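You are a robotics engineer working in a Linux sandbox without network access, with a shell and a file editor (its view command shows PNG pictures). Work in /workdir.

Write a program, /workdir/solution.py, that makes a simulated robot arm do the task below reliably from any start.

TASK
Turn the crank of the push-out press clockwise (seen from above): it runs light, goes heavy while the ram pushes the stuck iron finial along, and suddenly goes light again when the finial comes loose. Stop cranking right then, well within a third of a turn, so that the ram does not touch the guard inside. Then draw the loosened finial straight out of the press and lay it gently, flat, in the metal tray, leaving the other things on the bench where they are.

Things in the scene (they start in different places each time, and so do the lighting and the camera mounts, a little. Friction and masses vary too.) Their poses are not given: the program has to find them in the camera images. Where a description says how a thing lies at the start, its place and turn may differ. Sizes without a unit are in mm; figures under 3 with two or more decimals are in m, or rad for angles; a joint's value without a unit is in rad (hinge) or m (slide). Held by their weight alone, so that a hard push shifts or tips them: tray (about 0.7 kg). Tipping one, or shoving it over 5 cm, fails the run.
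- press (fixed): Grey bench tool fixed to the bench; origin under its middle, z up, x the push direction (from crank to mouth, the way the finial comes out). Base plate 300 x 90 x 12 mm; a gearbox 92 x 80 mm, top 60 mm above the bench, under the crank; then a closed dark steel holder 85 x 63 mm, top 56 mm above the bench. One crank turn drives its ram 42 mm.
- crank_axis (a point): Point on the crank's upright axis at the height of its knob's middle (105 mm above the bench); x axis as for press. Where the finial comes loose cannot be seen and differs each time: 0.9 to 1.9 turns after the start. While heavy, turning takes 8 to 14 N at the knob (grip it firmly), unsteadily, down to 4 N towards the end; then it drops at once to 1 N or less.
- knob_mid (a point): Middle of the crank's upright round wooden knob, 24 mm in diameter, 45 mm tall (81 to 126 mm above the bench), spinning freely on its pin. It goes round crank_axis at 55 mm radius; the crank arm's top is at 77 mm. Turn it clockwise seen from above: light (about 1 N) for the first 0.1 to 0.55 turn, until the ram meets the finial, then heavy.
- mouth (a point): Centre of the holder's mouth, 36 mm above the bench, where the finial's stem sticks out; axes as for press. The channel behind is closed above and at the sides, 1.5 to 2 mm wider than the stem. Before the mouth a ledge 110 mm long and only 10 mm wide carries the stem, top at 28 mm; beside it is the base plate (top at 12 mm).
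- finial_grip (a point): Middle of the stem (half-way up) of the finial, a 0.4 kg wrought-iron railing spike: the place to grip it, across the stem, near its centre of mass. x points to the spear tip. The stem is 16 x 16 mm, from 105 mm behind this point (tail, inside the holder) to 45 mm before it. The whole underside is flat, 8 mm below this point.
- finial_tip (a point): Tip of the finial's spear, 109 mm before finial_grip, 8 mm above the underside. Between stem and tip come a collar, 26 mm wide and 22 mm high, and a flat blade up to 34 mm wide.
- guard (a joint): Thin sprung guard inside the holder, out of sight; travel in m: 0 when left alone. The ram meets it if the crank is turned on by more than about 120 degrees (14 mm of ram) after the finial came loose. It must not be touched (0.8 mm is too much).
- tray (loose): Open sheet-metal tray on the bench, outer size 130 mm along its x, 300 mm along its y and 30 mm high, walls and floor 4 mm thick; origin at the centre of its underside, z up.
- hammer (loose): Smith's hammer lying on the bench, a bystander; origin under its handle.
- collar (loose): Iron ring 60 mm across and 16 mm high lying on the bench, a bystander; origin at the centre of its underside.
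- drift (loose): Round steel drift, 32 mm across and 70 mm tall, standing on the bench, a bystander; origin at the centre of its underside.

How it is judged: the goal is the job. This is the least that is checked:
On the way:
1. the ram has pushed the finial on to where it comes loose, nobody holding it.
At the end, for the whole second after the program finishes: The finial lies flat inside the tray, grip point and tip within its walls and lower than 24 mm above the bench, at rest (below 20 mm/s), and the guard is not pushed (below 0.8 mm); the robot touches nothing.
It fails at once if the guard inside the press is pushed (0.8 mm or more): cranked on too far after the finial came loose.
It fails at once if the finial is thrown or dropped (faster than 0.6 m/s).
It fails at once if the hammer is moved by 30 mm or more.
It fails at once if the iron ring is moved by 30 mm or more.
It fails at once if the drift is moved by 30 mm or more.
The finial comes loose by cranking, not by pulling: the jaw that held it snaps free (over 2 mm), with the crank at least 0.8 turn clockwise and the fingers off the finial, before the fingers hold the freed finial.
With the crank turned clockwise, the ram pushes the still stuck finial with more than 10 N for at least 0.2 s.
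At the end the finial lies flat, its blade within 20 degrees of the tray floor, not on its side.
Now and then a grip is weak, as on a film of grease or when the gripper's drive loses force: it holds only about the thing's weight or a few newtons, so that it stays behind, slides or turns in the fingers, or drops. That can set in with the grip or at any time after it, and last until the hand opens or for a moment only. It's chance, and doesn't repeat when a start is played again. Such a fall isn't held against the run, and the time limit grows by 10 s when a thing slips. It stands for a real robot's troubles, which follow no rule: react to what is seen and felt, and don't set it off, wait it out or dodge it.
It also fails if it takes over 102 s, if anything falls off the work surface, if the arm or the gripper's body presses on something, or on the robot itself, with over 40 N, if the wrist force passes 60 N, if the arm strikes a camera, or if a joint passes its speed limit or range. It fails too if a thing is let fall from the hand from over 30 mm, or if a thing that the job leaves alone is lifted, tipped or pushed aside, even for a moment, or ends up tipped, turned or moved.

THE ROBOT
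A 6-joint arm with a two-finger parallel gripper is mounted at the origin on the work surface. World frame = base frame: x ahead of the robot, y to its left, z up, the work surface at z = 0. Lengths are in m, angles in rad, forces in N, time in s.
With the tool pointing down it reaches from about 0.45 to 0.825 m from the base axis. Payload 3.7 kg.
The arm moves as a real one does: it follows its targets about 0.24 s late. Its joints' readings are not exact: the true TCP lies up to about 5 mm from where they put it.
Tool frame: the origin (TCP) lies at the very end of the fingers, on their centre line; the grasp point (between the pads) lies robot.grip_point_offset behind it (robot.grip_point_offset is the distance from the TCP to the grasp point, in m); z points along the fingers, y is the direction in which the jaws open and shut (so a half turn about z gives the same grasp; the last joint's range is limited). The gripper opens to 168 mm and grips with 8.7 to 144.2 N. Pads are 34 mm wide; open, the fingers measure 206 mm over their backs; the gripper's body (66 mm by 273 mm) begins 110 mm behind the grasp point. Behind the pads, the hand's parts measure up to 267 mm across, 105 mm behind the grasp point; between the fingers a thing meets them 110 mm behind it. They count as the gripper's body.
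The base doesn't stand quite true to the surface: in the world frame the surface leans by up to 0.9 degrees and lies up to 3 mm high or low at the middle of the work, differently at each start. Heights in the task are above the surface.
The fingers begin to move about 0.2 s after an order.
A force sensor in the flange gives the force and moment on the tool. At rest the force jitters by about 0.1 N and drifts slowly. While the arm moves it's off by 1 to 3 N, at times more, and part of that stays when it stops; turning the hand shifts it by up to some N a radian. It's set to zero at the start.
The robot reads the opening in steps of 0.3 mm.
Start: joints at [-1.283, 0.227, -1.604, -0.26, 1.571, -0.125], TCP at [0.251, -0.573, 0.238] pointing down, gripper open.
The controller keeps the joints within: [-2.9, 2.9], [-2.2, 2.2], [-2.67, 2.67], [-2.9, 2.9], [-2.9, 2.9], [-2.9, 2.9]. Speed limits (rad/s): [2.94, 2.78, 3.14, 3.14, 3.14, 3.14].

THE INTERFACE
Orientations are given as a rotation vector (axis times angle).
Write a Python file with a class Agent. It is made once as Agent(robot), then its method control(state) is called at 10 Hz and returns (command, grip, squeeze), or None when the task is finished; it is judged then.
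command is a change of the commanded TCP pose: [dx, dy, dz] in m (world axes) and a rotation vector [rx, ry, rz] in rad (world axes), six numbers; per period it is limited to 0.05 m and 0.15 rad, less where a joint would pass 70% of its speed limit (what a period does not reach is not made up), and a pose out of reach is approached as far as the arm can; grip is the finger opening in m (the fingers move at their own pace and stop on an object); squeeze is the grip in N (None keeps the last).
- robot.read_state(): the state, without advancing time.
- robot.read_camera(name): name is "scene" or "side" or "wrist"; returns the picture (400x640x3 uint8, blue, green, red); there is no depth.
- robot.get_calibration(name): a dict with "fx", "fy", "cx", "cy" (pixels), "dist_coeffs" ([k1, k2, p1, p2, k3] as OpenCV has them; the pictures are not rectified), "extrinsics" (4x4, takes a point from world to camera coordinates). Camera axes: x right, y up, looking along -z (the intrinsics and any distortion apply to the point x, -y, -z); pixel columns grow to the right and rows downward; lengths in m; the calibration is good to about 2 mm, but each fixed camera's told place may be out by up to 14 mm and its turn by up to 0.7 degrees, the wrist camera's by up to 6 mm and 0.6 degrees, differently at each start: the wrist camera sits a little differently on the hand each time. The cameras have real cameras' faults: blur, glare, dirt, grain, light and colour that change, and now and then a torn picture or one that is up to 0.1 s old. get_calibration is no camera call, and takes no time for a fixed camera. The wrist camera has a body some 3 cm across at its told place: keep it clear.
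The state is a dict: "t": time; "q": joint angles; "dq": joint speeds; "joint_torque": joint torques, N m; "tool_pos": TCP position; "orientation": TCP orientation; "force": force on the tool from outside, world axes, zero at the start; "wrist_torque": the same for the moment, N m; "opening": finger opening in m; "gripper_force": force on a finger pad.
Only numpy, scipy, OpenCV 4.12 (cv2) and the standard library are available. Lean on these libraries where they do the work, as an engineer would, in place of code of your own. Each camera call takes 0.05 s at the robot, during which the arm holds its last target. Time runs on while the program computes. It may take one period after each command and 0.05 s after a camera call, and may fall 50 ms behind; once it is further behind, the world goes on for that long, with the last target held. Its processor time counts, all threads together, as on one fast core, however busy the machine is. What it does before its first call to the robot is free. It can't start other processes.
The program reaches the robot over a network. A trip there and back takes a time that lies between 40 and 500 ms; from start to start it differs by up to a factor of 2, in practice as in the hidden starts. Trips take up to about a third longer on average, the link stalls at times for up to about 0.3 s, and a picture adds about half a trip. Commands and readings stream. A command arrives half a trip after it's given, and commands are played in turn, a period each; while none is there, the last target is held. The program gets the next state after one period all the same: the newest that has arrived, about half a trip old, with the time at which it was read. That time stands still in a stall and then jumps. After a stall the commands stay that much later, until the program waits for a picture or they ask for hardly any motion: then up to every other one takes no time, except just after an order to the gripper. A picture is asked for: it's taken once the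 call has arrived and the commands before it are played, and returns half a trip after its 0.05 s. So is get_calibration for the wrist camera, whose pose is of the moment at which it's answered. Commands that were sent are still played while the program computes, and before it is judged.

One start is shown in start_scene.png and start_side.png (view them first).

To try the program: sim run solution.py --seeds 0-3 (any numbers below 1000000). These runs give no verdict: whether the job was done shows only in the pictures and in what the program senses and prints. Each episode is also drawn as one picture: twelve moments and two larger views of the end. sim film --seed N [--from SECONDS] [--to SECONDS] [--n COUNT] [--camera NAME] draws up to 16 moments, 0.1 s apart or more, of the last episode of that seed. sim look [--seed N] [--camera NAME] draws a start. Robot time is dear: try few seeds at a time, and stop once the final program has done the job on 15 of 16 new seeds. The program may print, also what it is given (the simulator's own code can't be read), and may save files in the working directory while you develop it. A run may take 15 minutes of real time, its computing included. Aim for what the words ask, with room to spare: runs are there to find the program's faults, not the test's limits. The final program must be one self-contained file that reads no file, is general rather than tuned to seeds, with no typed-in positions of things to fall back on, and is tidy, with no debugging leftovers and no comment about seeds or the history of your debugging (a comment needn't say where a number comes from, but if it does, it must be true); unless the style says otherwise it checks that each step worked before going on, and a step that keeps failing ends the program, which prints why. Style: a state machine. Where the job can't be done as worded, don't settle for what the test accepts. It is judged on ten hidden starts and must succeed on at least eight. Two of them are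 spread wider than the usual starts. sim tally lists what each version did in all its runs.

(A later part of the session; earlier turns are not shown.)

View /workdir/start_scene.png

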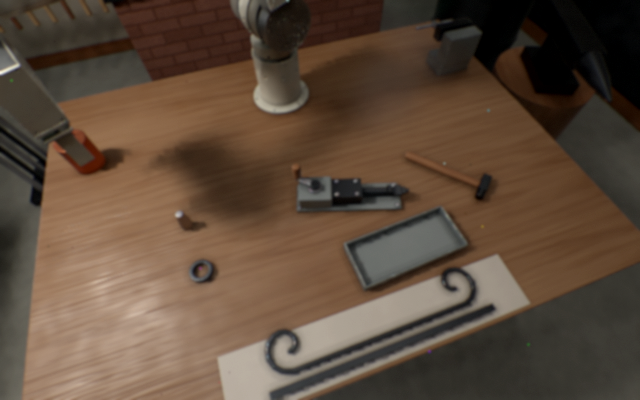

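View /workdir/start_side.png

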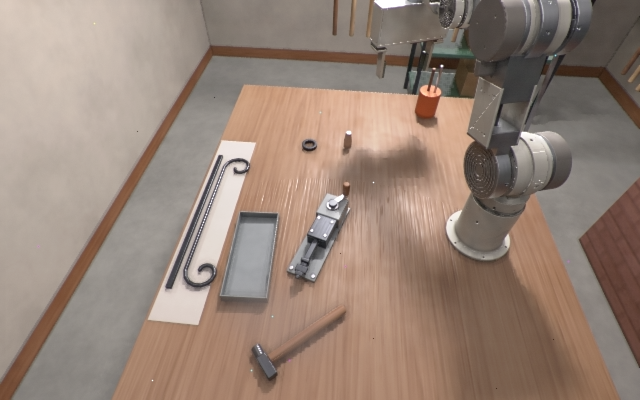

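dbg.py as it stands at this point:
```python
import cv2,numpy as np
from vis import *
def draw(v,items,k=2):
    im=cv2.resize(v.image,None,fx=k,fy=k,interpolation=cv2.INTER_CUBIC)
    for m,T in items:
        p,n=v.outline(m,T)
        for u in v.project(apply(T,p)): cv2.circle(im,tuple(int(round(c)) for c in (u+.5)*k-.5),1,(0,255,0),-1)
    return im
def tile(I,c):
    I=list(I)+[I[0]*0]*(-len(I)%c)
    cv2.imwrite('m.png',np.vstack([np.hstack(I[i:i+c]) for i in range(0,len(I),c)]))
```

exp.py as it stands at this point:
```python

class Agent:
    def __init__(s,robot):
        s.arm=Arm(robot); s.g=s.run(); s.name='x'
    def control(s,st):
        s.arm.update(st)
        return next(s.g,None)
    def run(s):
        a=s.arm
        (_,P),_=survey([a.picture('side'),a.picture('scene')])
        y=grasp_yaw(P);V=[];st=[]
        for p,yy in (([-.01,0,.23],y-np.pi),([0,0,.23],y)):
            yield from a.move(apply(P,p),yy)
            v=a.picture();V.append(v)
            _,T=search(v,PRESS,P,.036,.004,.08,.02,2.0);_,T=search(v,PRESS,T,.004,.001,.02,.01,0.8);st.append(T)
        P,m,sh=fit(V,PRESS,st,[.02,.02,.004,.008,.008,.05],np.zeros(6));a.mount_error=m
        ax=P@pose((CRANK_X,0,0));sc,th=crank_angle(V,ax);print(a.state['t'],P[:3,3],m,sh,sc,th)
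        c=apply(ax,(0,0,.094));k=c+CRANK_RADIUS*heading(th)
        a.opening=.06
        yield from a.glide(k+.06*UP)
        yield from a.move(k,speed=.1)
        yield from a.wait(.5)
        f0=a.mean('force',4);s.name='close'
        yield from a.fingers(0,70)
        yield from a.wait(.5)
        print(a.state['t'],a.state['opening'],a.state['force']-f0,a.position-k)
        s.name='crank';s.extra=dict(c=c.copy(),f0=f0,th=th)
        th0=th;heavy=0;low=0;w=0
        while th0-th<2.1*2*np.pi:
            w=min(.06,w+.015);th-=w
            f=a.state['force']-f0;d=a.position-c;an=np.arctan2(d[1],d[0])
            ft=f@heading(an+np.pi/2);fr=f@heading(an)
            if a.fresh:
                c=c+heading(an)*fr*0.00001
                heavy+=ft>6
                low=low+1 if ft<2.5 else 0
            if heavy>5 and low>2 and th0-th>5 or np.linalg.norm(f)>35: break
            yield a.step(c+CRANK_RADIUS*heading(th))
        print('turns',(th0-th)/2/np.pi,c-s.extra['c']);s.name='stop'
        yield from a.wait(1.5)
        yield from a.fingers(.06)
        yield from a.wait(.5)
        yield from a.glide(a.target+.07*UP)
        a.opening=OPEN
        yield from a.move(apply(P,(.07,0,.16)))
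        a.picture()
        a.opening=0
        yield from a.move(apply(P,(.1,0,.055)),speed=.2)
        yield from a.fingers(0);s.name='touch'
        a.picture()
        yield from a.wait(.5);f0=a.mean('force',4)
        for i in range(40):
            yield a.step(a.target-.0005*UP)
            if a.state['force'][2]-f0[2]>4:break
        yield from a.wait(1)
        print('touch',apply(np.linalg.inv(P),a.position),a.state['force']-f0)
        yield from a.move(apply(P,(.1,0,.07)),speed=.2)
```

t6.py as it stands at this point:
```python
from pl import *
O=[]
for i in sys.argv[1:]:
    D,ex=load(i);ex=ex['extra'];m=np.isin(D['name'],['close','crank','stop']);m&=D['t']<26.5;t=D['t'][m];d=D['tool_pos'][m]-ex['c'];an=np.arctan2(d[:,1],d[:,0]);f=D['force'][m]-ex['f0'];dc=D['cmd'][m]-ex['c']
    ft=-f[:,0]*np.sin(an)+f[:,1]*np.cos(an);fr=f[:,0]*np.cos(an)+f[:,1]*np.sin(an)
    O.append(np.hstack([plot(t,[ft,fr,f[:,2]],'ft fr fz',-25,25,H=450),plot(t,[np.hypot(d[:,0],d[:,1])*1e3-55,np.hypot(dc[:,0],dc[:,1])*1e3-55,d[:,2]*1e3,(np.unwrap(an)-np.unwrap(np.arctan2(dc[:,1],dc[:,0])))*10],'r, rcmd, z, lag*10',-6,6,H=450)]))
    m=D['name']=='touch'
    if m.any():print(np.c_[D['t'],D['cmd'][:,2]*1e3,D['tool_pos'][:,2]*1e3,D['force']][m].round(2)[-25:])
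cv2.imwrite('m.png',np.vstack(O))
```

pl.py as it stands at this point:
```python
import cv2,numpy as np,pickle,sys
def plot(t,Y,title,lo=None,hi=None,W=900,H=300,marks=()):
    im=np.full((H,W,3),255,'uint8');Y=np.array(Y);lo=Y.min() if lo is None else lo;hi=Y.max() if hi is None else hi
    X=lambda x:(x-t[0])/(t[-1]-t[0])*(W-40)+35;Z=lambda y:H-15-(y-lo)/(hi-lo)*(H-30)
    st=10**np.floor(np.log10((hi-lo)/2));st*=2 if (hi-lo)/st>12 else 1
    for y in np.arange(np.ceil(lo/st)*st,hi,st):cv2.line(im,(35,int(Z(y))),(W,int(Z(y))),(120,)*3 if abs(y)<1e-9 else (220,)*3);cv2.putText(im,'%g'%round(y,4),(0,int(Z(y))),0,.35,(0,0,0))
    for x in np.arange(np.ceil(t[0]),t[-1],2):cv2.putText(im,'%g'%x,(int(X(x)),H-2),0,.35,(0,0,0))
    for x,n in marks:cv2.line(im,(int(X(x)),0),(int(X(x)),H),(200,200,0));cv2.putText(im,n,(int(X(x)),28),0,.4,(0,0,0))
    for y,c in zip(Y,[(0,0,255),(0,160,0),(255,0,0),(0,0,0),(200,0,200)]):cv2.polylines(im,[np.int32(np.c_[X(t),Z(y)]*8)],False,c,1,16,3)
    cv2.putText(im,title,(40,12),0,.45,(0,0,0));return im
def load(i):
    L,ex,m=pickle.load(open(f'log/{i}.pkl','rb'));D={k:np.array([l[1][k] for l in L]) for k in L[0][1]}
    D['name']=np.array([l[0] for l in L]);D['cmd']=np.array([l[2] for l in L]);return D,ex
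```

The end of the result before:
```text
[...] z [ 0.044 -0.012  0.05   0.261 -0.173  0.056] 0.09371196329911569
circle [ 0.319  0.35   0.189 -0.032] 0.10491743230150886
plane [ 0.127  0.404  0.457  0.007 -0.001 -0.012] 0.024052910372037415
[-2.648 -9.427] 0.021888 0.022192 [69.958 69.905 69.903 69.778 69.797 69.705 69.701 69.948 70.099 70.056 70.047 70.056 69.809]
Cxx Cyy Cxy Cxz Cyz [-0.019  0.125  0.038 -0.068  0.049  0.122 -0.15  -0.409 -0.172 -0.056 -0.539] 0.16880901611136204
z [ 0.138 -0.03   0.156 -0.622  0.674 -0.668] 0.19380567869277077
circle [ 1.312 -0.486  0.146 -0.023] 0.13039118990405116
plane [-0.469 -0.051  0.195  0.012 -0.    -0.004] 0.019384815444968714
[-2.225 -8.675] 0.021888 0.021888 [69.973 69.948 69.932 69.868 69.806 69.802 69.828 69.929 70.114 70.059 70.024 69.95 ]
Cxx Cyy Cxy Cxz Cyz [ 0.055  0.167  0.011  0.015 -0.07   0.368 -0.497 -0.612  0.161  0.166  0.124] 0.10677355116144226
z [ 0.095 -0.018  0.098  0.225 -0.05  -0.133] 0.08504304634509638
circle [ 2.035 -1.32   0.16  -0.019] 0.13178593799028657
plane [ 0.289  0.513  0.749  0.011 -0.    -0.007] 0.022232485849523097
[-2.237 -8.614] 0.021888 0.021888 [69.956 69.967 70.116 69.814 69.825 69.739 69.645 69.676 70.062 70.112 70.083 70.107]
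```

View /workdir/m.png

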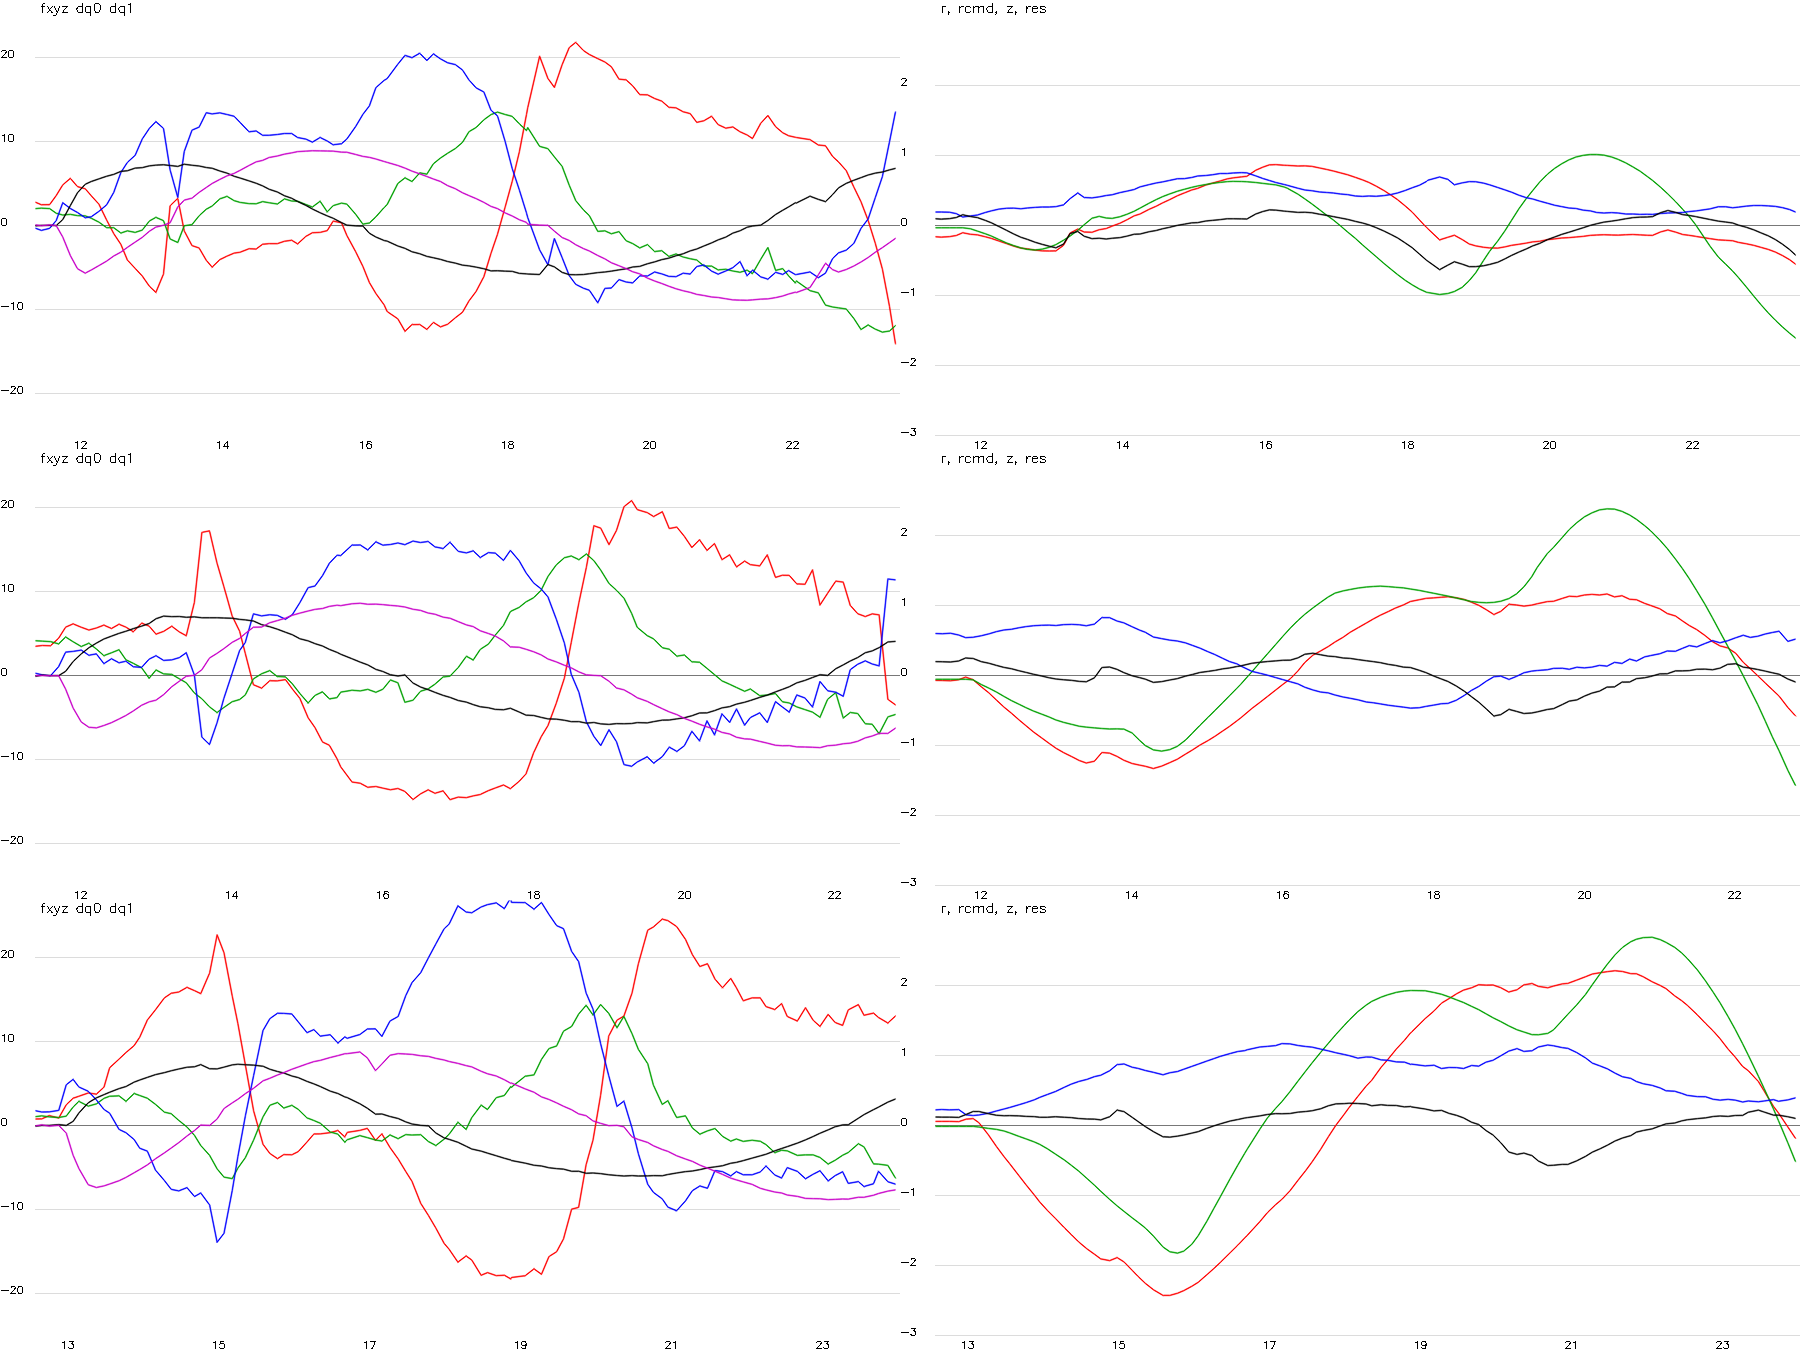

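```bash
cd /workdir; cat > t8.py <<'E'
from dbg import *
import pickle,glob
def mk(l):
    st=l[3]
    return View(l[1],l[2],twist(np.r_[st['tool_pos'],st['orientation']]) if l[0]=='wrist' else None,st['opening'])
if __name__=='__main__':
  O=[]
  Ls=[pickle.load(open(f,'rb'))[3] for f in sorted(glob.glob('d/w*'))]+[pickle.load(open('d/p0.pkl','rb'))[3]]
  for l in Ls:
    v=mk(l);k=6
    im=cv2.resize((255*(v.image/255.)**.7).astype('uint8'),None,fx=k,fy=k,interpolation=cv2.INTER_CUBIC)
    for x in(-.017,.017):
      for y in(-.084,.084):
        for z in(0,-.023):
          u=v.project(apply(v.tool,(x,y,z)));cv2.circle(im,tuple(int(c) for c in (u+.5)*k),3,(255,0,255),-1)
    O.append(np.hstack([im[210*k:335*k,140*k:225*k],im[210*k:335*k,465*k:565*k]]))
  tile(O,2)
E
python3 t8.py
```

View /workdir/m.png

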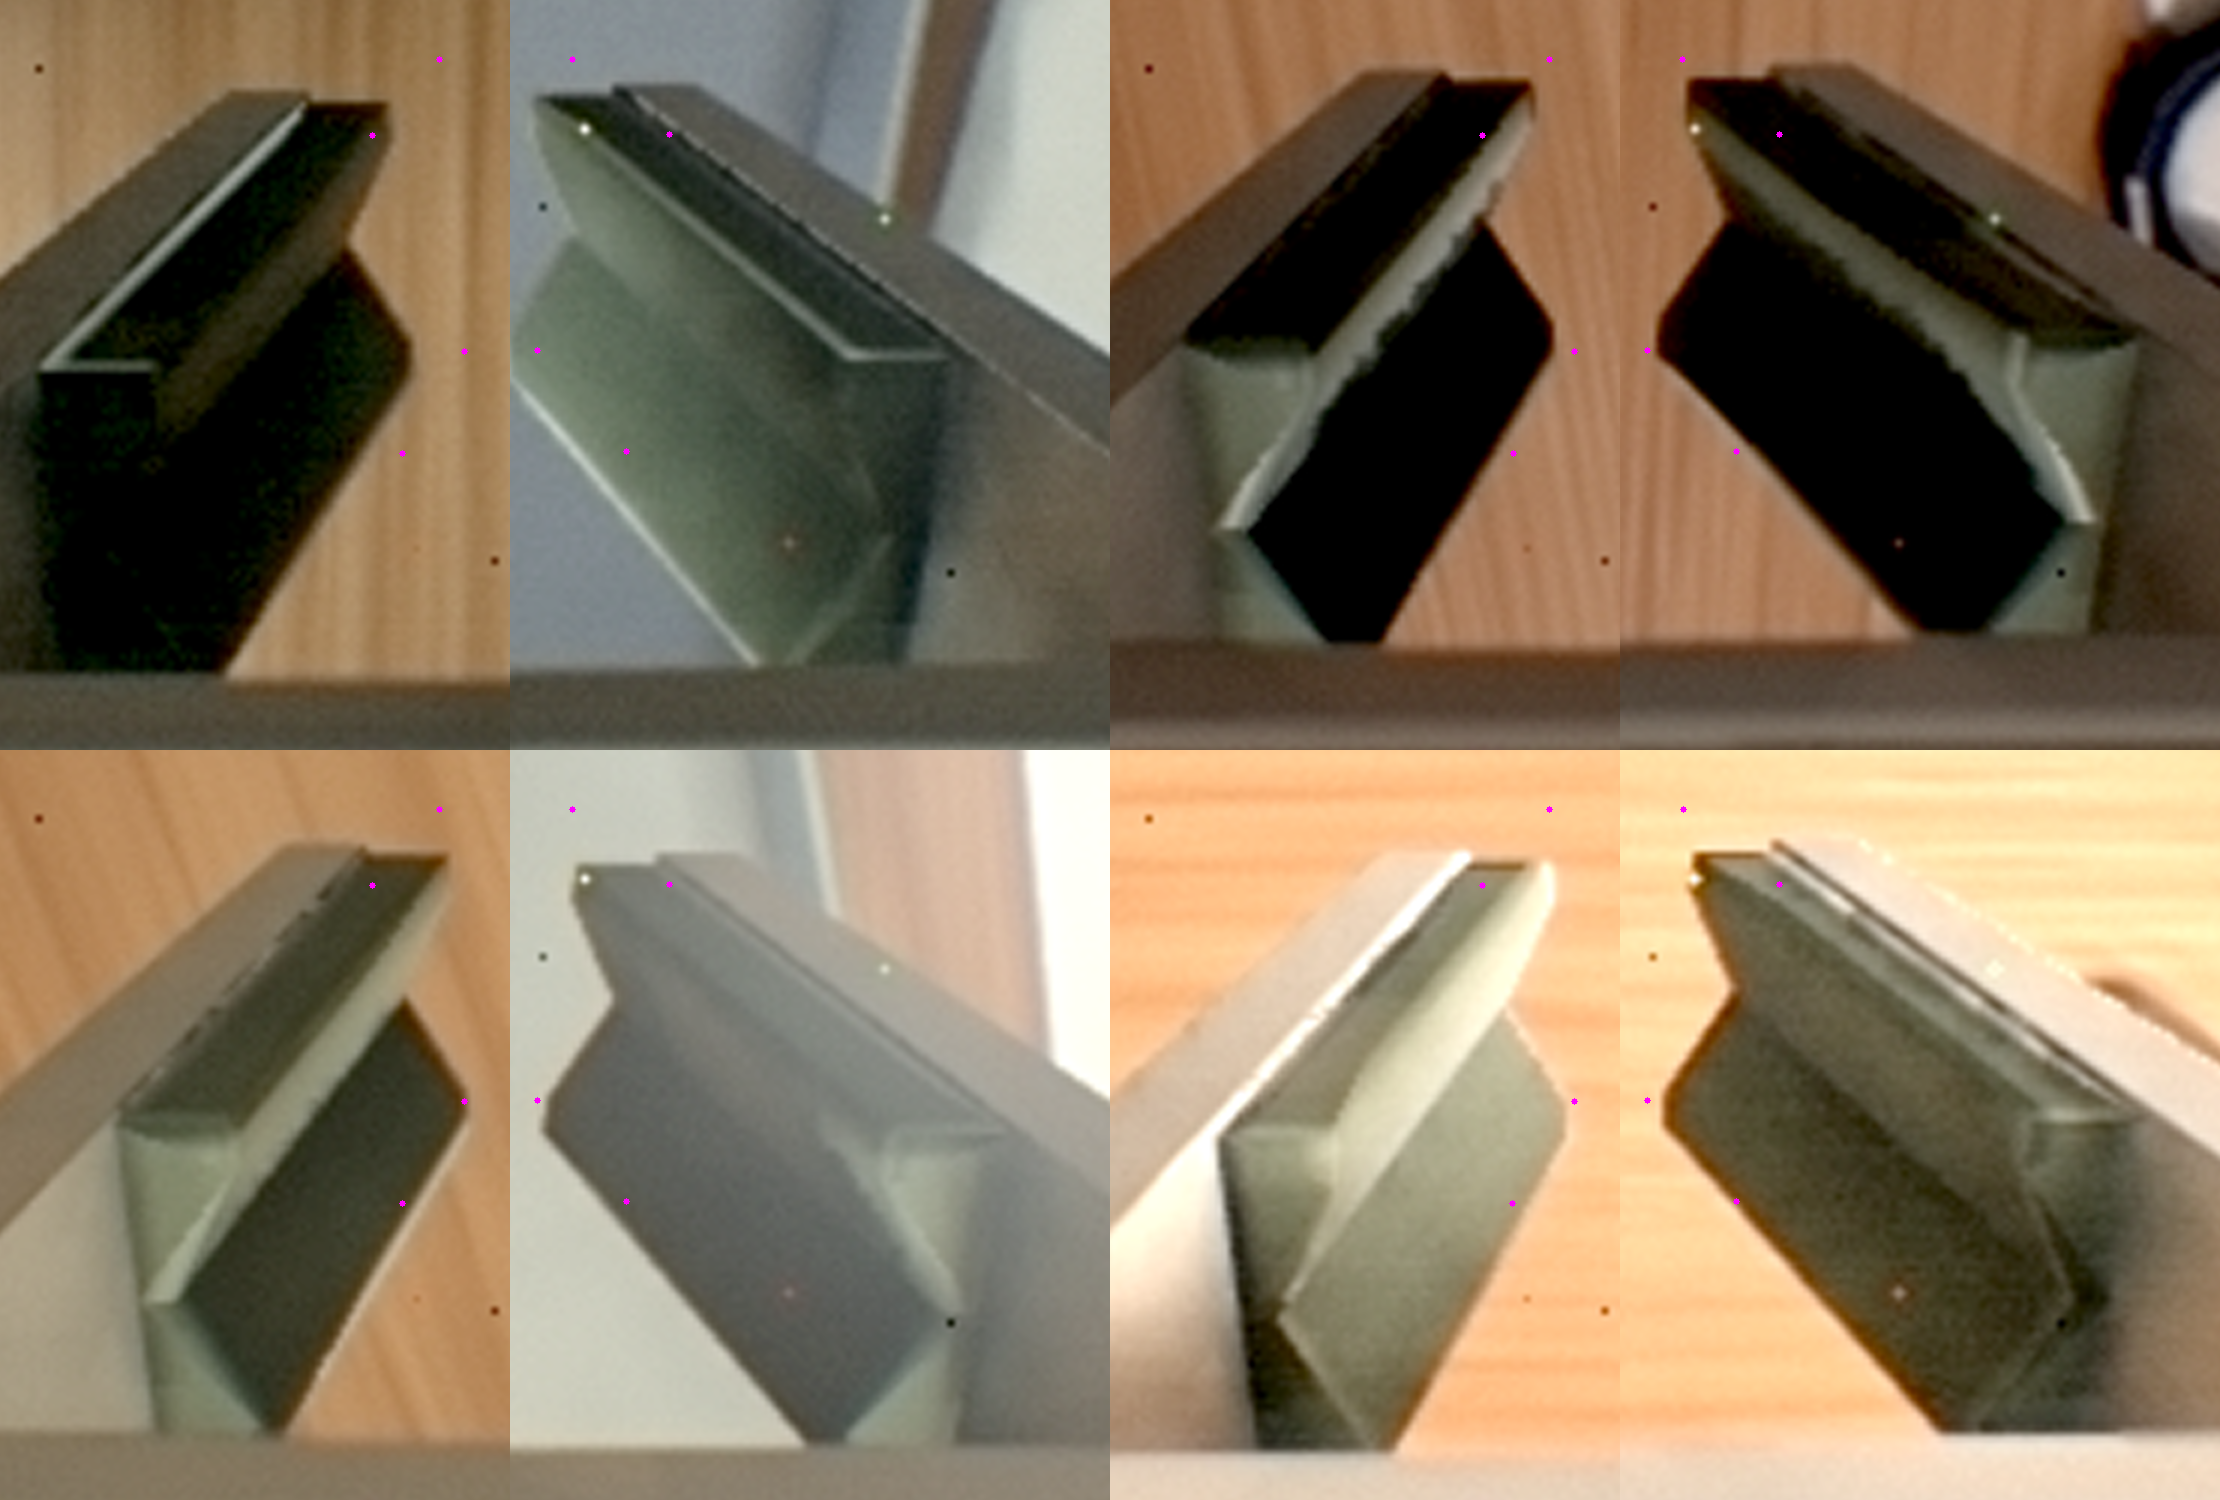

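```bash
cd /workdir; cat > circ.py <<'E'


class Orbit:
    """Kalman estimate of the circle on which the gripped knob lets the hand move.

    The arm is too stiff and too late to follow the crank by force alone, but the knob drags it
    onto the true circle, so its measured positions show where that circle lies.
    """

    def __init__(self, centre):
        self.origin = np.array(centre)
        # Column 0: radius, column 1: height, as offsets weighted by (cos, sin, 1) of the angle.
        self.offsets = np.zeros((3, 2))
        self.covariance = np.diag([1.5, 1.5, 0.5]) ** 2 * MM ** 2

    @staticmethod
    def weights(angle):
        return np.array([np.cos(angle), np.sin(angle), 1.0])

    def angle(self, position):
        d = position - self.origin
        return np.arctan2(d[1], d[0])

    def point(self, angle):
        out, up = self.weights(angle) @ self.offsets
        return self.origin + (CRANK_RADIUS + out) * heading(angle) + up * UP

    def observe(self, position, force):
        angle = self.angle(position)
        relaxed = position + force * PAD_GIVE - self.point(angle)
        h = self.weights(angle)
        self.covariance += np.eye(3) * (0.05 * MM) ** 2
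        gain = self.covariance @ h / (h @ self.covariance @ h + (0.6 * MM) ** 2)
        self.offsets += np.outer(gain, [relaxed @ heading(angle), relaxed[2]])
        self.covariance -= np.outer(gain, h @ self.covariance)

PAD_GIVE=0.02*MM
E
python3 - <<'E'
s=open('exp.py').read()
a=s.index("        a.opening=.06");b=s.index("        yield from a.wait(1.5)")
s=s[:a]+'''        a.opening=.06
        yield from a.glide(k+.06*UP,th+np.pi/2+np.pi)
        yield from a.move(k+.005*heading(th-np.pi/2),speed=.1)
        a.picture();f0=a.mean('force',2)
        yield from a.fingers(0,20)
        yield from a.wait(.5);a.picture()
        print('V test',a.state['opening'],a.state['force']-f0)
        yield from a.fingers(0,45)
        yield from a.wait(.5);a.picture()
        print('V test',a.state['opening'],a.state['force']-f0)
        yield from a.fingers(0.06)
        yield from a.move(k+.1*UP)
        v=a.picture();sc,th2=crank_angle([v],ax);print('crank moved',sc,th2-th);th=th2;k=c+CRANK_RADIUS*heading(th)
        yield from a.glide(k+.06*UP,y)
        yield from a.move(k,speed=.1)
        yield from a.wait(.3)
        f0=a.mean('force',4);s.name='close'
        yield from a.fingers(0,40)
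        yield from a.wait(.3)
        print(a.state['t'],a.state['opening'],a.state['force']-f0,a.position-k)
        s.name='crank';s.extra=dict(c=c.copy(),f0=f0,th=th)
        th0=th;heavy=0;low=0;w=0;o=Orbit(c)
        while th0-th<2.1*2*np.pi:
            w=min(.055,w+.015);th-=w
            f=a.state['force']-f0;an=o.angle(a.position)
            ft=f@heading(an+np.pi/2)
            if a.fresh:
                o.observe(a.position,f)
                heavy+=ft>6
                low=low+1 if ft<2.5 else 0
            if heavy>5 and low>2 and th0-th>5 or np.linalg.norm(f)>42: break
            yield a.step(o.point(th))
        print('turns',(th0-th)/2/np.pi,o.offsets.T*1e3);s.name='stop'
'''+s[b:]
s=s.replace("(.1,0,.055)","(.1,0,.049)").replace("range(40)","range(90)").replace(".0005*UP",".0001*UP").replace("f0[2]>4","f0[2]>2").replace("        yield from a.wait(1)\n","        print('touch',apply(np.linalg.inv(P),a.position),a.state['force']-f0)\n        yield a.step(a.target+.002*UP)\n        yield from a.wait(1)\n")
open('exp.py','w').write(s)
E
cat vis.py arm.py circ.py exp.py wrap.py > run.py; sim run run.py --seeds 0-2 | tee out.txt
sed -i "s/m&=D\['t'\]<26.5;/m\&=D['t']<D['t'][D['name']=='stop'][0]+1.5;/" t6.py;  python3 t6.py $(grep -o 'LOG [0-9]*' out.txt | cut -c5-) >/dev/null
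```

View /workdir/m.png

```text
seed 0: ran (54.52 s, 0.66 s of it while the program computed)
  peaks (forces smoothed over 0.04 s; joint_speed as a share of its limit): {'wrist_N': 38.2, 'joint_speed': 0.53}
  printed:
    [0.0 x] LOG 1577192599
    7.3167 [ 0.53231292 -0.02375831  0.00486721] [ 0.00158224  0.00388795 -0.0007732  -0.00140984 -0.00640203 -0.00103311] 0.7736111111111111 0.24881974388681774 -2.650353755551324
    V test 0.0228 [-1.0130715  -0.01261474  1.05800315]
    V test 0.022192 [-0.25507071  0.45198432  1.28048747]
    crank moved 0.39182284132126927 -0.010000000000000231
    [18.7 close] 19.9083 0.022496000000000002 [-0.28493539 -0.54367297  1.30297099] [0.00033631 0.00024991 0.00020168]
    [19.9 crank] turns 1.7387677532789494 [[0.22846091 0.85450394 0.08932985]
     [0.11649416 0.45385453 0.54915192]]
    [39.8 stop] [46.2 touch] touch [ 0.09986641 -0.00020991  0.04553419] [-1.67269049 -0.55277145  2.77017709]
    touch [ 9.98123312e-02 -1.87813603e-06  4.69348770e-02] [-0.02343066 -0.43927194 -0.66128822]
seed 1: ran (46.62 s, 0.67 s of it while the program computed)
  peaks (forces smoothed over 0.04 s; joint_speed as a share of its limit): {'wrist_N': 24.79, 'joint_speed': 0.54}
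  printed:
    [0.0 x] LOG 1577190535
    7.45 [0.52154625 0.0932578  0.00105563] [-4.11062247e-03  2.90924701e-03 -1.87677592e-04 -2.40861265e-03
     -2.95922243e-03 -3.89040241e-05] 0.8405797101449275 0.4892383111265566 -2.231474735072685
    V test 0.0228 [ 3.78530779  4.39098583 -0.99387411]
    V test 0.022192 [ 4.32219183  4.3104831  -1.14611206]
    crank moved 0.43451881809948234 -0.020000000000000018
    [18.6 close] 19.7333 0.022192 [0.57369377 0.06890248 1.93407901] [3.44880552e-04 3.55220733e-05 6.02861429e-04]
    [19.7 crank] turns 1.073500091154831 [[ 1.3174468  -0.53355949  0.12159777]
     [-0.49525174 -0.05810649  0.27267969]]
    [32.0 stop] [38.4 touch] touch [ 0.09955724 -0.00015083  0.04596128] [-2.60536772 -0.2746648   3.09379964]
    touch [9.95392050e-02 1.65951056e-06 4.74367600e-02] [-0.30695459 -0.10034203 -0.46398491]
seed 2: ran (53.75 s, 0.65 s of it while the program computed)
  peaks (forces smoothed over 0.04 s; joint_speed as a share of its limit): {'wrist_N': 36.73, 'joint_speed': 0.53}
  printed:
    [0.0 x] LOG 1577190428
    8.15 [5.35733247e-01 3.19940270e-02 4.22167802e-04] [ 0.00073748  0.00344197  0.00013144 -0.00369133  0.00139157  0.00029877] 0.7874818049490538 0.2312095807211591 -2.231474735072685
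    V test 0.0228 [-0.57554703  0.31457811  0.77802264]
    V test 0.022192 [-0.28695114  0.51476917  0.77991063]
    crank moved 0.3239853560648808 0.042359877559829506
    [21.4 close] 22.575 0.022192 [ 0.00571911 -0.53431167  0.21507547] [ 3.78296987e-05 -2.23026147e-04  1.59701710e-04]
    [22.6 crank] turns 1.607464925228137 [[ 2.04302802 -1.26428948  0.12625895]
     [ 0.25498856  0.57603343  0.78056389]]
    [41.0 stop] [47.4 touch] touch [ 0.09986688 -0.00015026  0.04777829] [-2.54110381 -0.33767112  3.32852727]
    touch [9.97841103e-02 4.61290238e-05 4.90909745e-02] [-0.20884935  0.71184015 -0.49868858]
seed 0 drawn, picture: /workdir/pics/film_22_0.png
seed 1 drawn, picture: /workdir/pics/film_22_1.png
seed 2 drawn, picture: /workdir/pics/film_22_2.png
3 run
```

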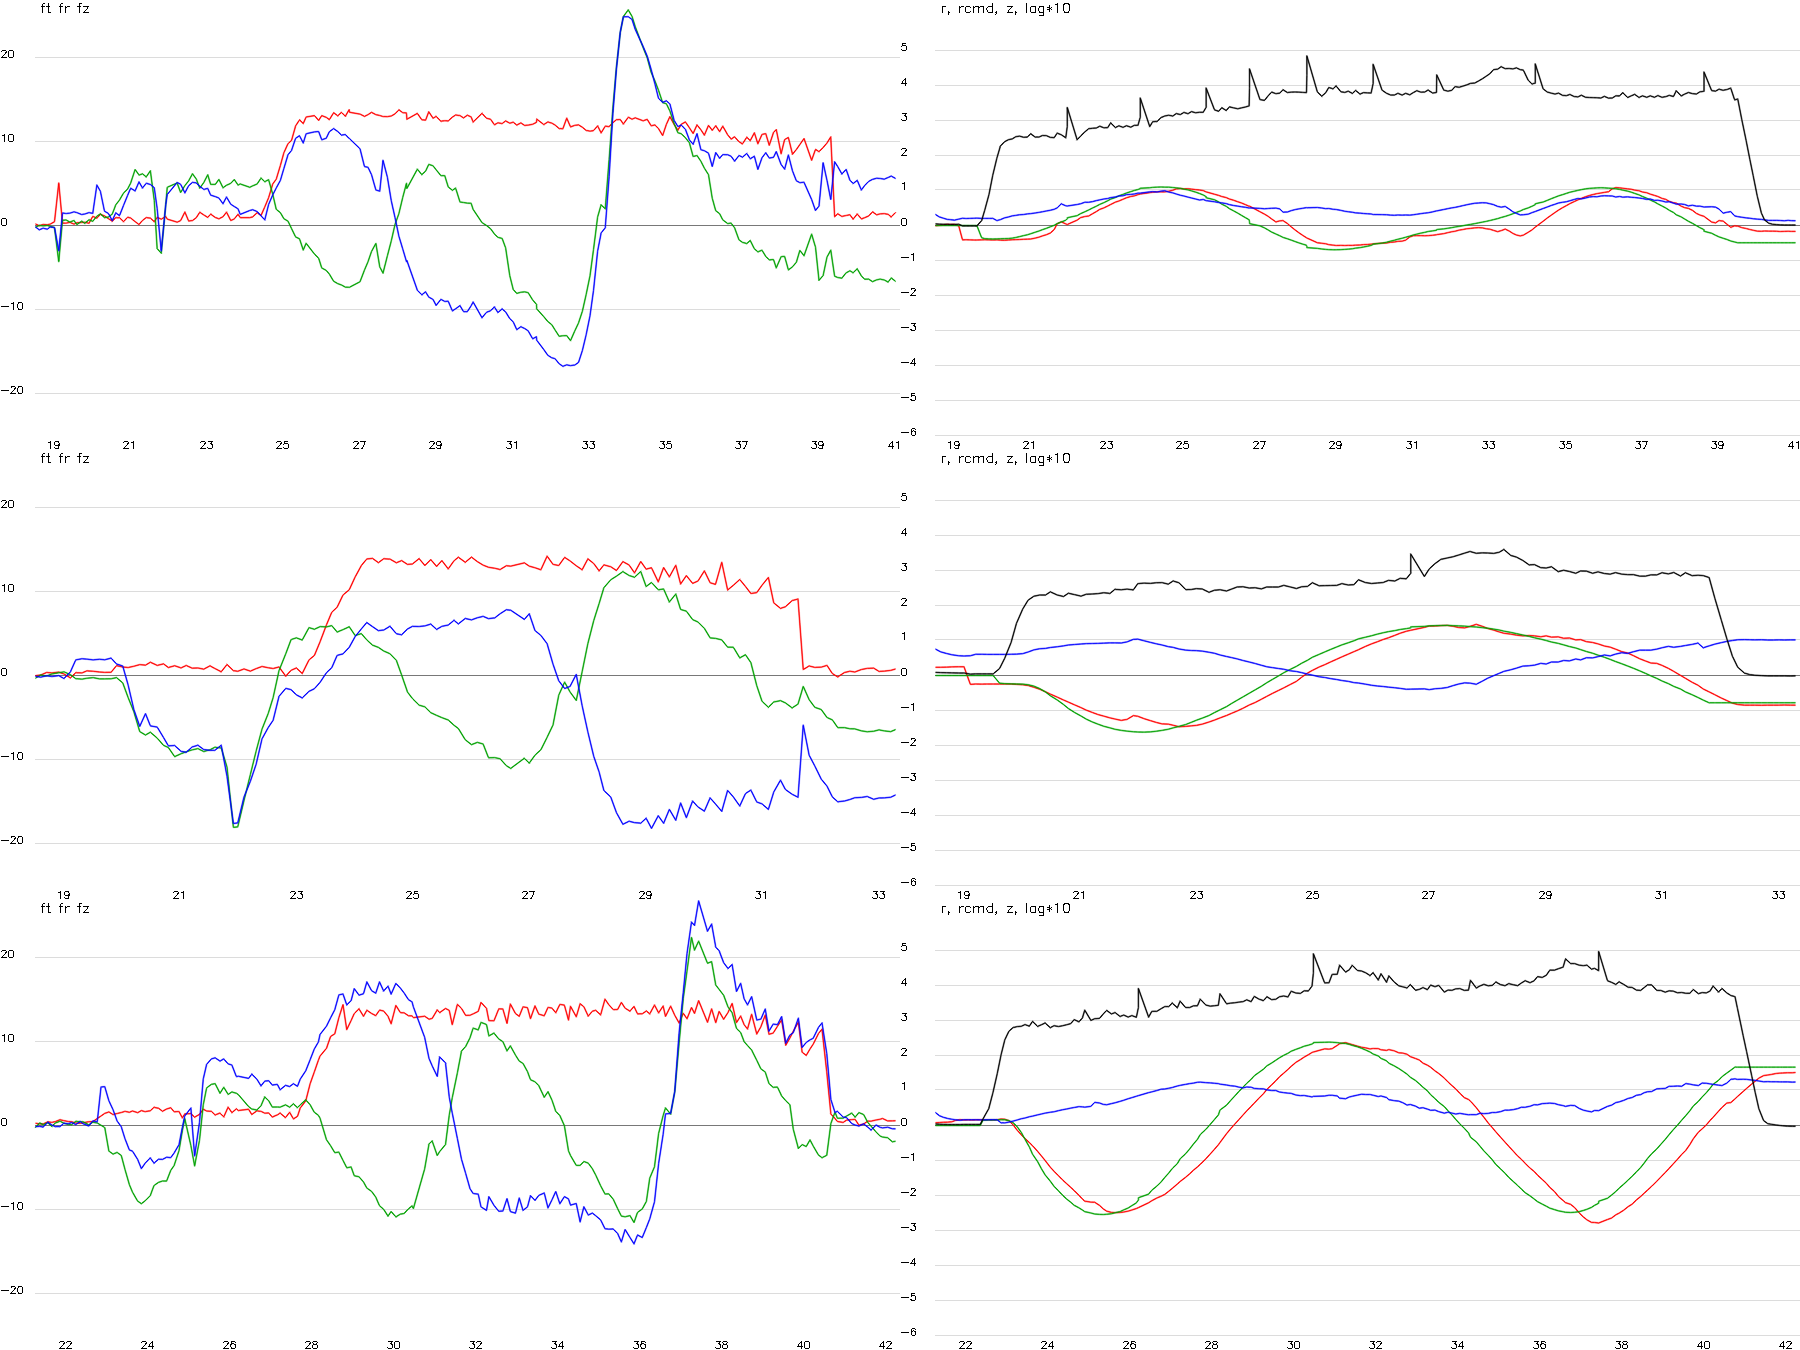

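```bash
cd /workdir; cat > t9.py <<'E'
from dbg import *
from t8 import mk
import pickle,glob
np.set_printoptions(precision=2,suppress=True,linewidth=150)
ids=['1577192599','1577190535','1577190428'];touch=[1.5,2,3.8]
VT=[]
for i in ids:
    L=pickle.load(open(f'log/{i}.pic','rb'));m=pickle.load(open(f'log/{i}.pkl','rb'))[2]
    for l in L:
        if l[0]=='wrist' and l[3]['opening']>.167:
            v=mk(l);v.mount(m);VT.append([v,v.tool.copy(),i])
L=pickle.load(open(sorted(glob.glob('d/w*'))[1],'rb'))
for l in L[2:]: v=mk(l);v.mount(np.array([0,.0037,0,.0063,-.0038,0]));VT.append([v,v.tool.copy(),'3'])
names='xf yl y1 xg y2 d xr xc sl'.split()
p=np.array([14.,85,94,15,102,5,-15,0,0])
def mdl(p):
    xf,yl,y1,xg,y2,d,xr,xc,sl=p
    m=Model(1)
    def L(a,b,n):
        a=np.array(a,float);b=np.array(b,float);m._add(a+np.outer((np.arange(n)+.5)/n,b-a),(b-a)/np.linalg.norm(b-a))
    for s in(-1,1):
        L((xf,s*yl,0),(xf,s*y1,0),5);L((xg,s*y1,0),(xg,s*y2,0),5);L((xf,s*yl,0),(xc,s*(yl+d),0),10);L((xr,s*yl,0),(xc,s*(yl+d),0),10)
        L((xr,s*yl,-2),(xr,s*yl,-40),20);L((xg,s*y2,0),(xg,s*(y2+sl),-50),20)
    return m
for a in VT:
    v=a[0];v.tool=None;g=np.array(np.meshgrid(span(.008,.001),span(.008,.001),span(.006,.002))).reshape(3,-1).T
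    sc=v.scores(mdl(p),a[1],g@a[1][:3,:3].T,1.);a.append(a[1].copy());a[1]=a[1]@pose(g[sc.argmax()]);print(sc.max(),g[sc.argmax()]*1e3)
for it in range(4):
    m=mdl(p);M=[]
    for v,T,*_ in VT:
        pts,n=v.outline(m,T);idx=np.array([np.where((m.points==q).all(1))[0][0] for q in pts])
        tg,g=v.snap(v.project(apply(T,pts)),n,2.5 if it<2 else 1.5);M.append((idx[g],n[g],tg[g]))
    def res(x):
        P=mdl(p+x[:len(p)]).points;off=np.array([(np.linalg.inv(a[3])@a[1])[:3,3]*1e3 for a in VT])+x[len(p):].reshape(-1,3)
        return np.concatenate([((a[0].project(apply(a[1]@pose(x[len(p)+3*i:][:3]*1e-3),P[ix]))-tg)*n).sum(1) for i,(a,(ix,n,tg)) in enumerate(zip(VT,M))]+[x*.05,10*(off[:9].mean(0)-[0,0,2.4])[[0,2]]])
    x=least_squares(res,np.zeros(len(p)+3*len(VT)),loss='soft_l1',f_scale=.4,max_nfev=40).x
    for i,a in enumerate(VT):a[1]=a[1]@pose(x[len(p)+3*i:][:3]*1e-3)
    p=p+x[:len(p)];print(np.median(abs(res(x))),dict(zip(names,p.round(1).tolist())))
for a in VT:print(a[2],(np.linalg.inv(a[3])@a[1])[:3,3]*1e3)
tile([draw(a[0],[(mdl(p),a[1])],3)[600:1000,300:1800] for a in VT[::3]],1)
E
python3 t9.py
```

View /workdir/m.png

```text
0.4774241861639429 [3. 0. 0.]
0.5132767505316878 [1. 0. 0.]
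0.5045301784823394 [1. 0. 0.]
0.4478495084903533 [3. 1. 0.]
0.6407368063114091 [2. 0. 0.]
0.4805573580390576 [2. 0. 0.]
0.5269942033122725 [ 2. -1.  0.]
0.5152161032682658 [ 1. -1.  2.]
0.46332379457158623 [ 1. -1.  2.]
0.6066399001631575 [ 5.  0. -4.]
0.6359547464399739 [ 3.  0. -2.]
0.6772751973439354 [ 4.  0. -4.]
0.6830441545828324 [ 4.  0. -4.]
0.928778220070172 {'xf': 15.4, 'yl': 84.9, 'y1': 93.8, 'xg': 16.5, 'y2': 102.9, 'd': 6.1, 'xr': -14.7, 'xc': -1.1, 'sl': 1.4}
0.6936467474047026 {'xf': 15.2, 'yl': 84.6, 'y1': 94.0, 'xg': 16.6, 'y2': 102.8, 'd': 6.5, 'xr': -15.1, 'xc': -1.4, 'sl': 1.8}
0.31393213697272976 {'xf': 15.1, 'yl': 84.5, 'y1': 94.0, 'xg': 16.7, 'y2': 102.7, 'd': 6.6, 'xr': -15.1, 'xc': -1.5, 'sl': 1.8}
0.32025221140250504 {'xf': 15.1, 'yl': 84.5, 'y1': 94.1, 'xg': 16.7, 'y2': 102.6, 'd': 6.6, 'xr': -15.1, 'xc': -1.5, 'sl': 1.8}
1577192599 [0.58 1.25 2.88]
1577192599 [0.17 0.91 2.14]
1577192599 [0.15 0.87 2.08]
1577190535 [0.2  0.29 2.84]
1577190535 [0.39 0.63 1.65]
1577190535 [0.72 0.42 0.79]
1577190428 [-0.4  -0.22  3.62]
1577190428 [-0.87 -1.    3.14]
1577190428 [-0.92 -1.09  2.46]
3 [2.11 0.5  0.12]
3 [ 2.1   0.51 -0.15]
3 [ 2.03  0.52 -0.22]
3 [ 2.07  0.43 -0.3 ]
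```

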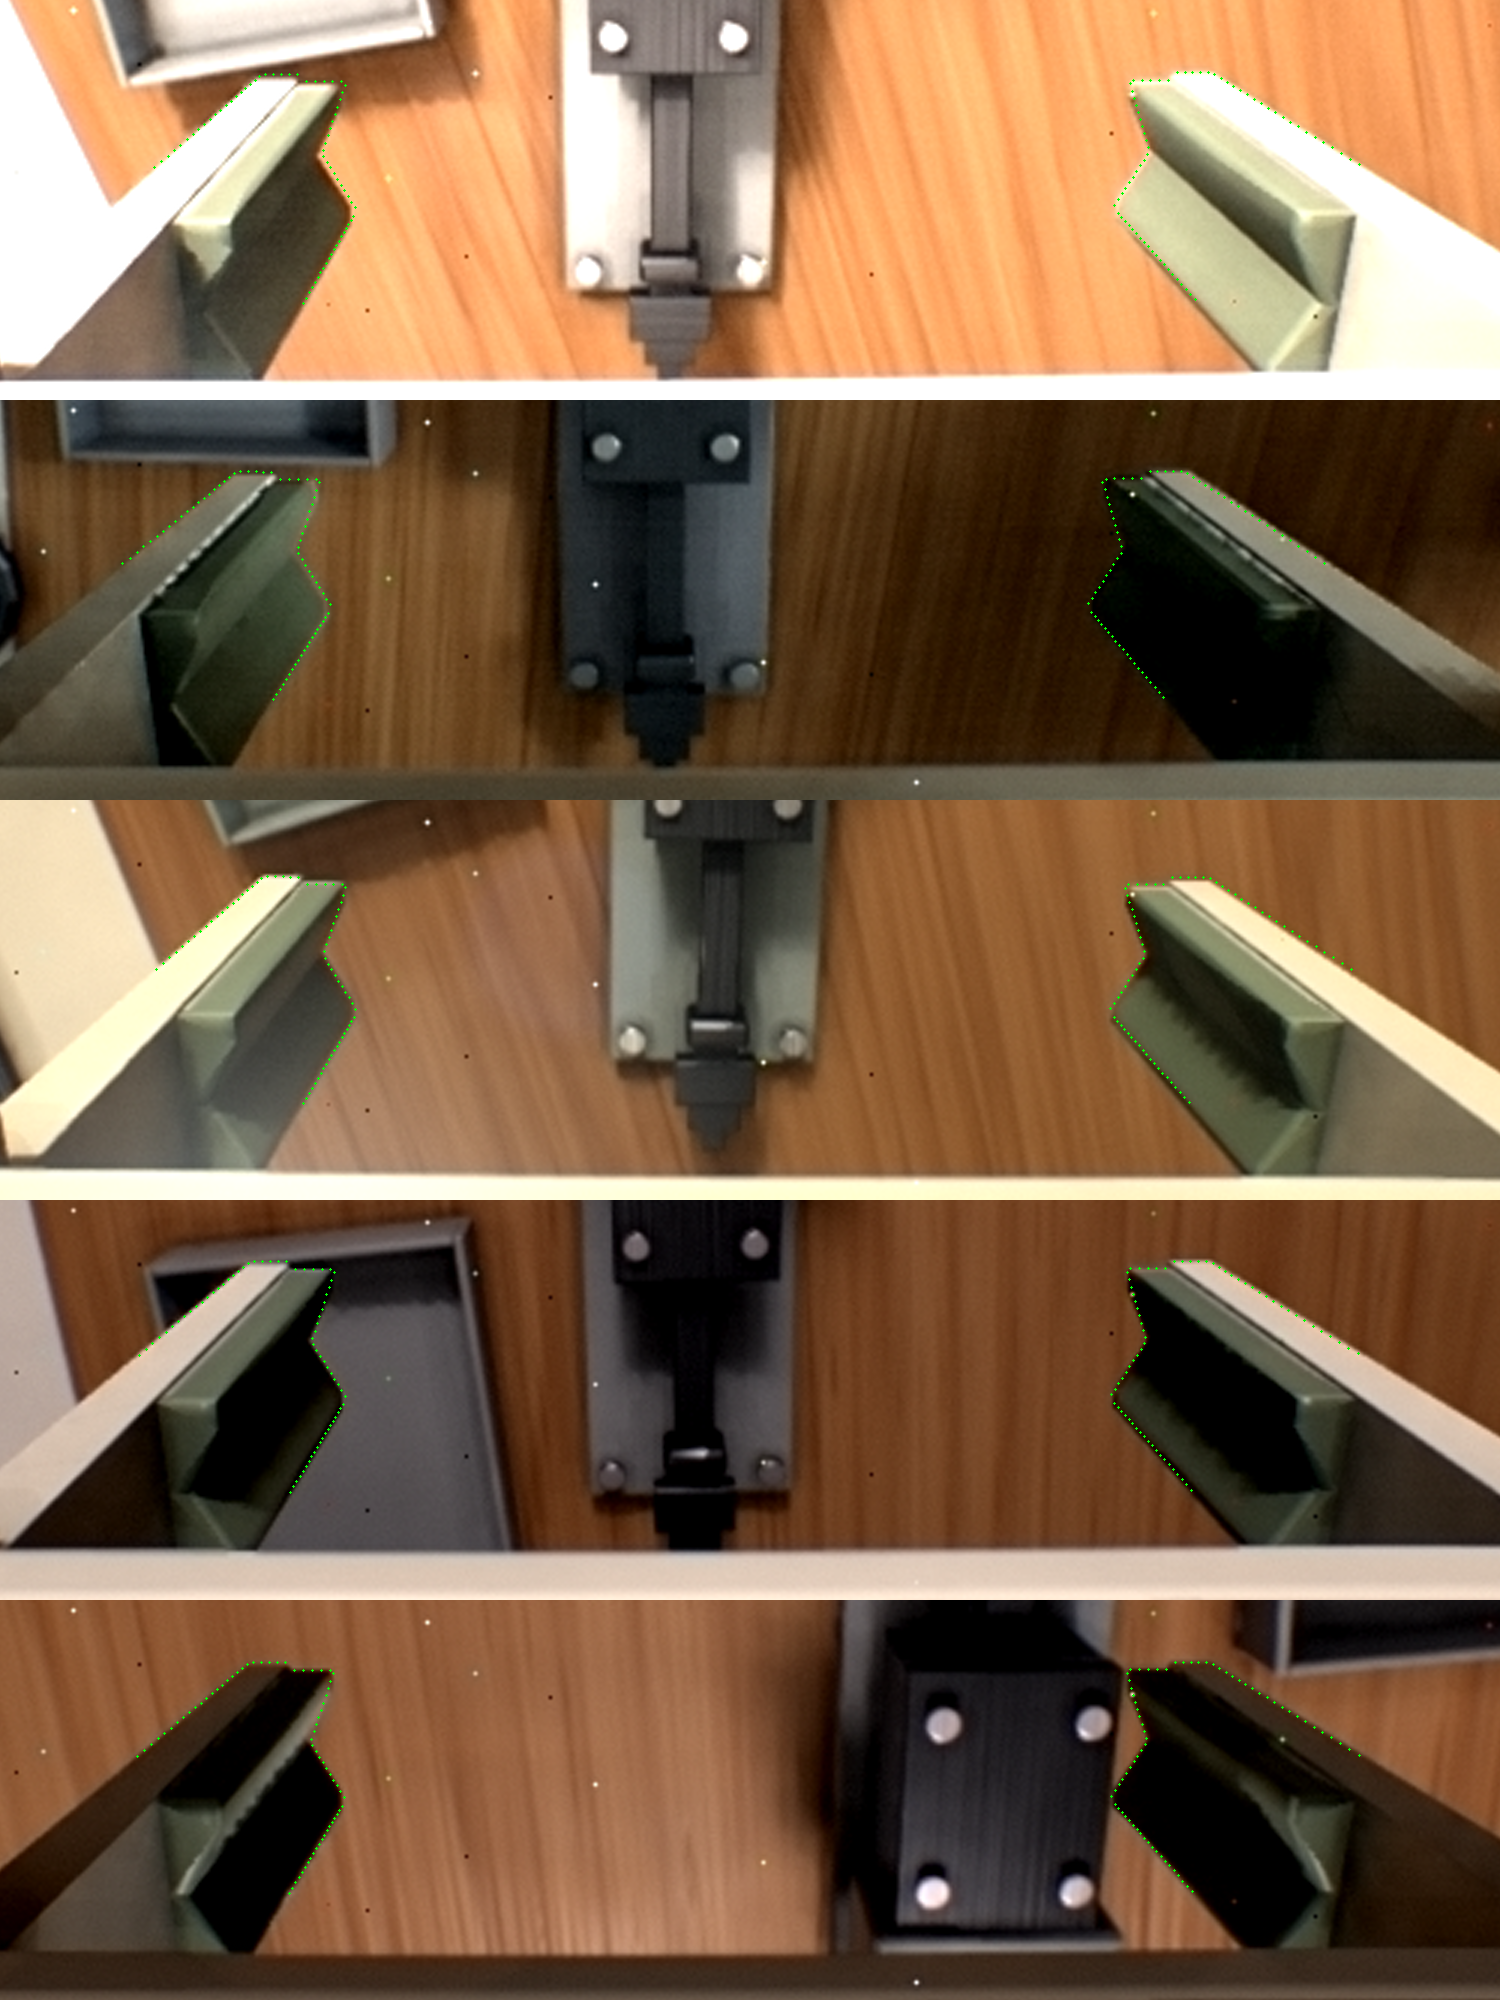

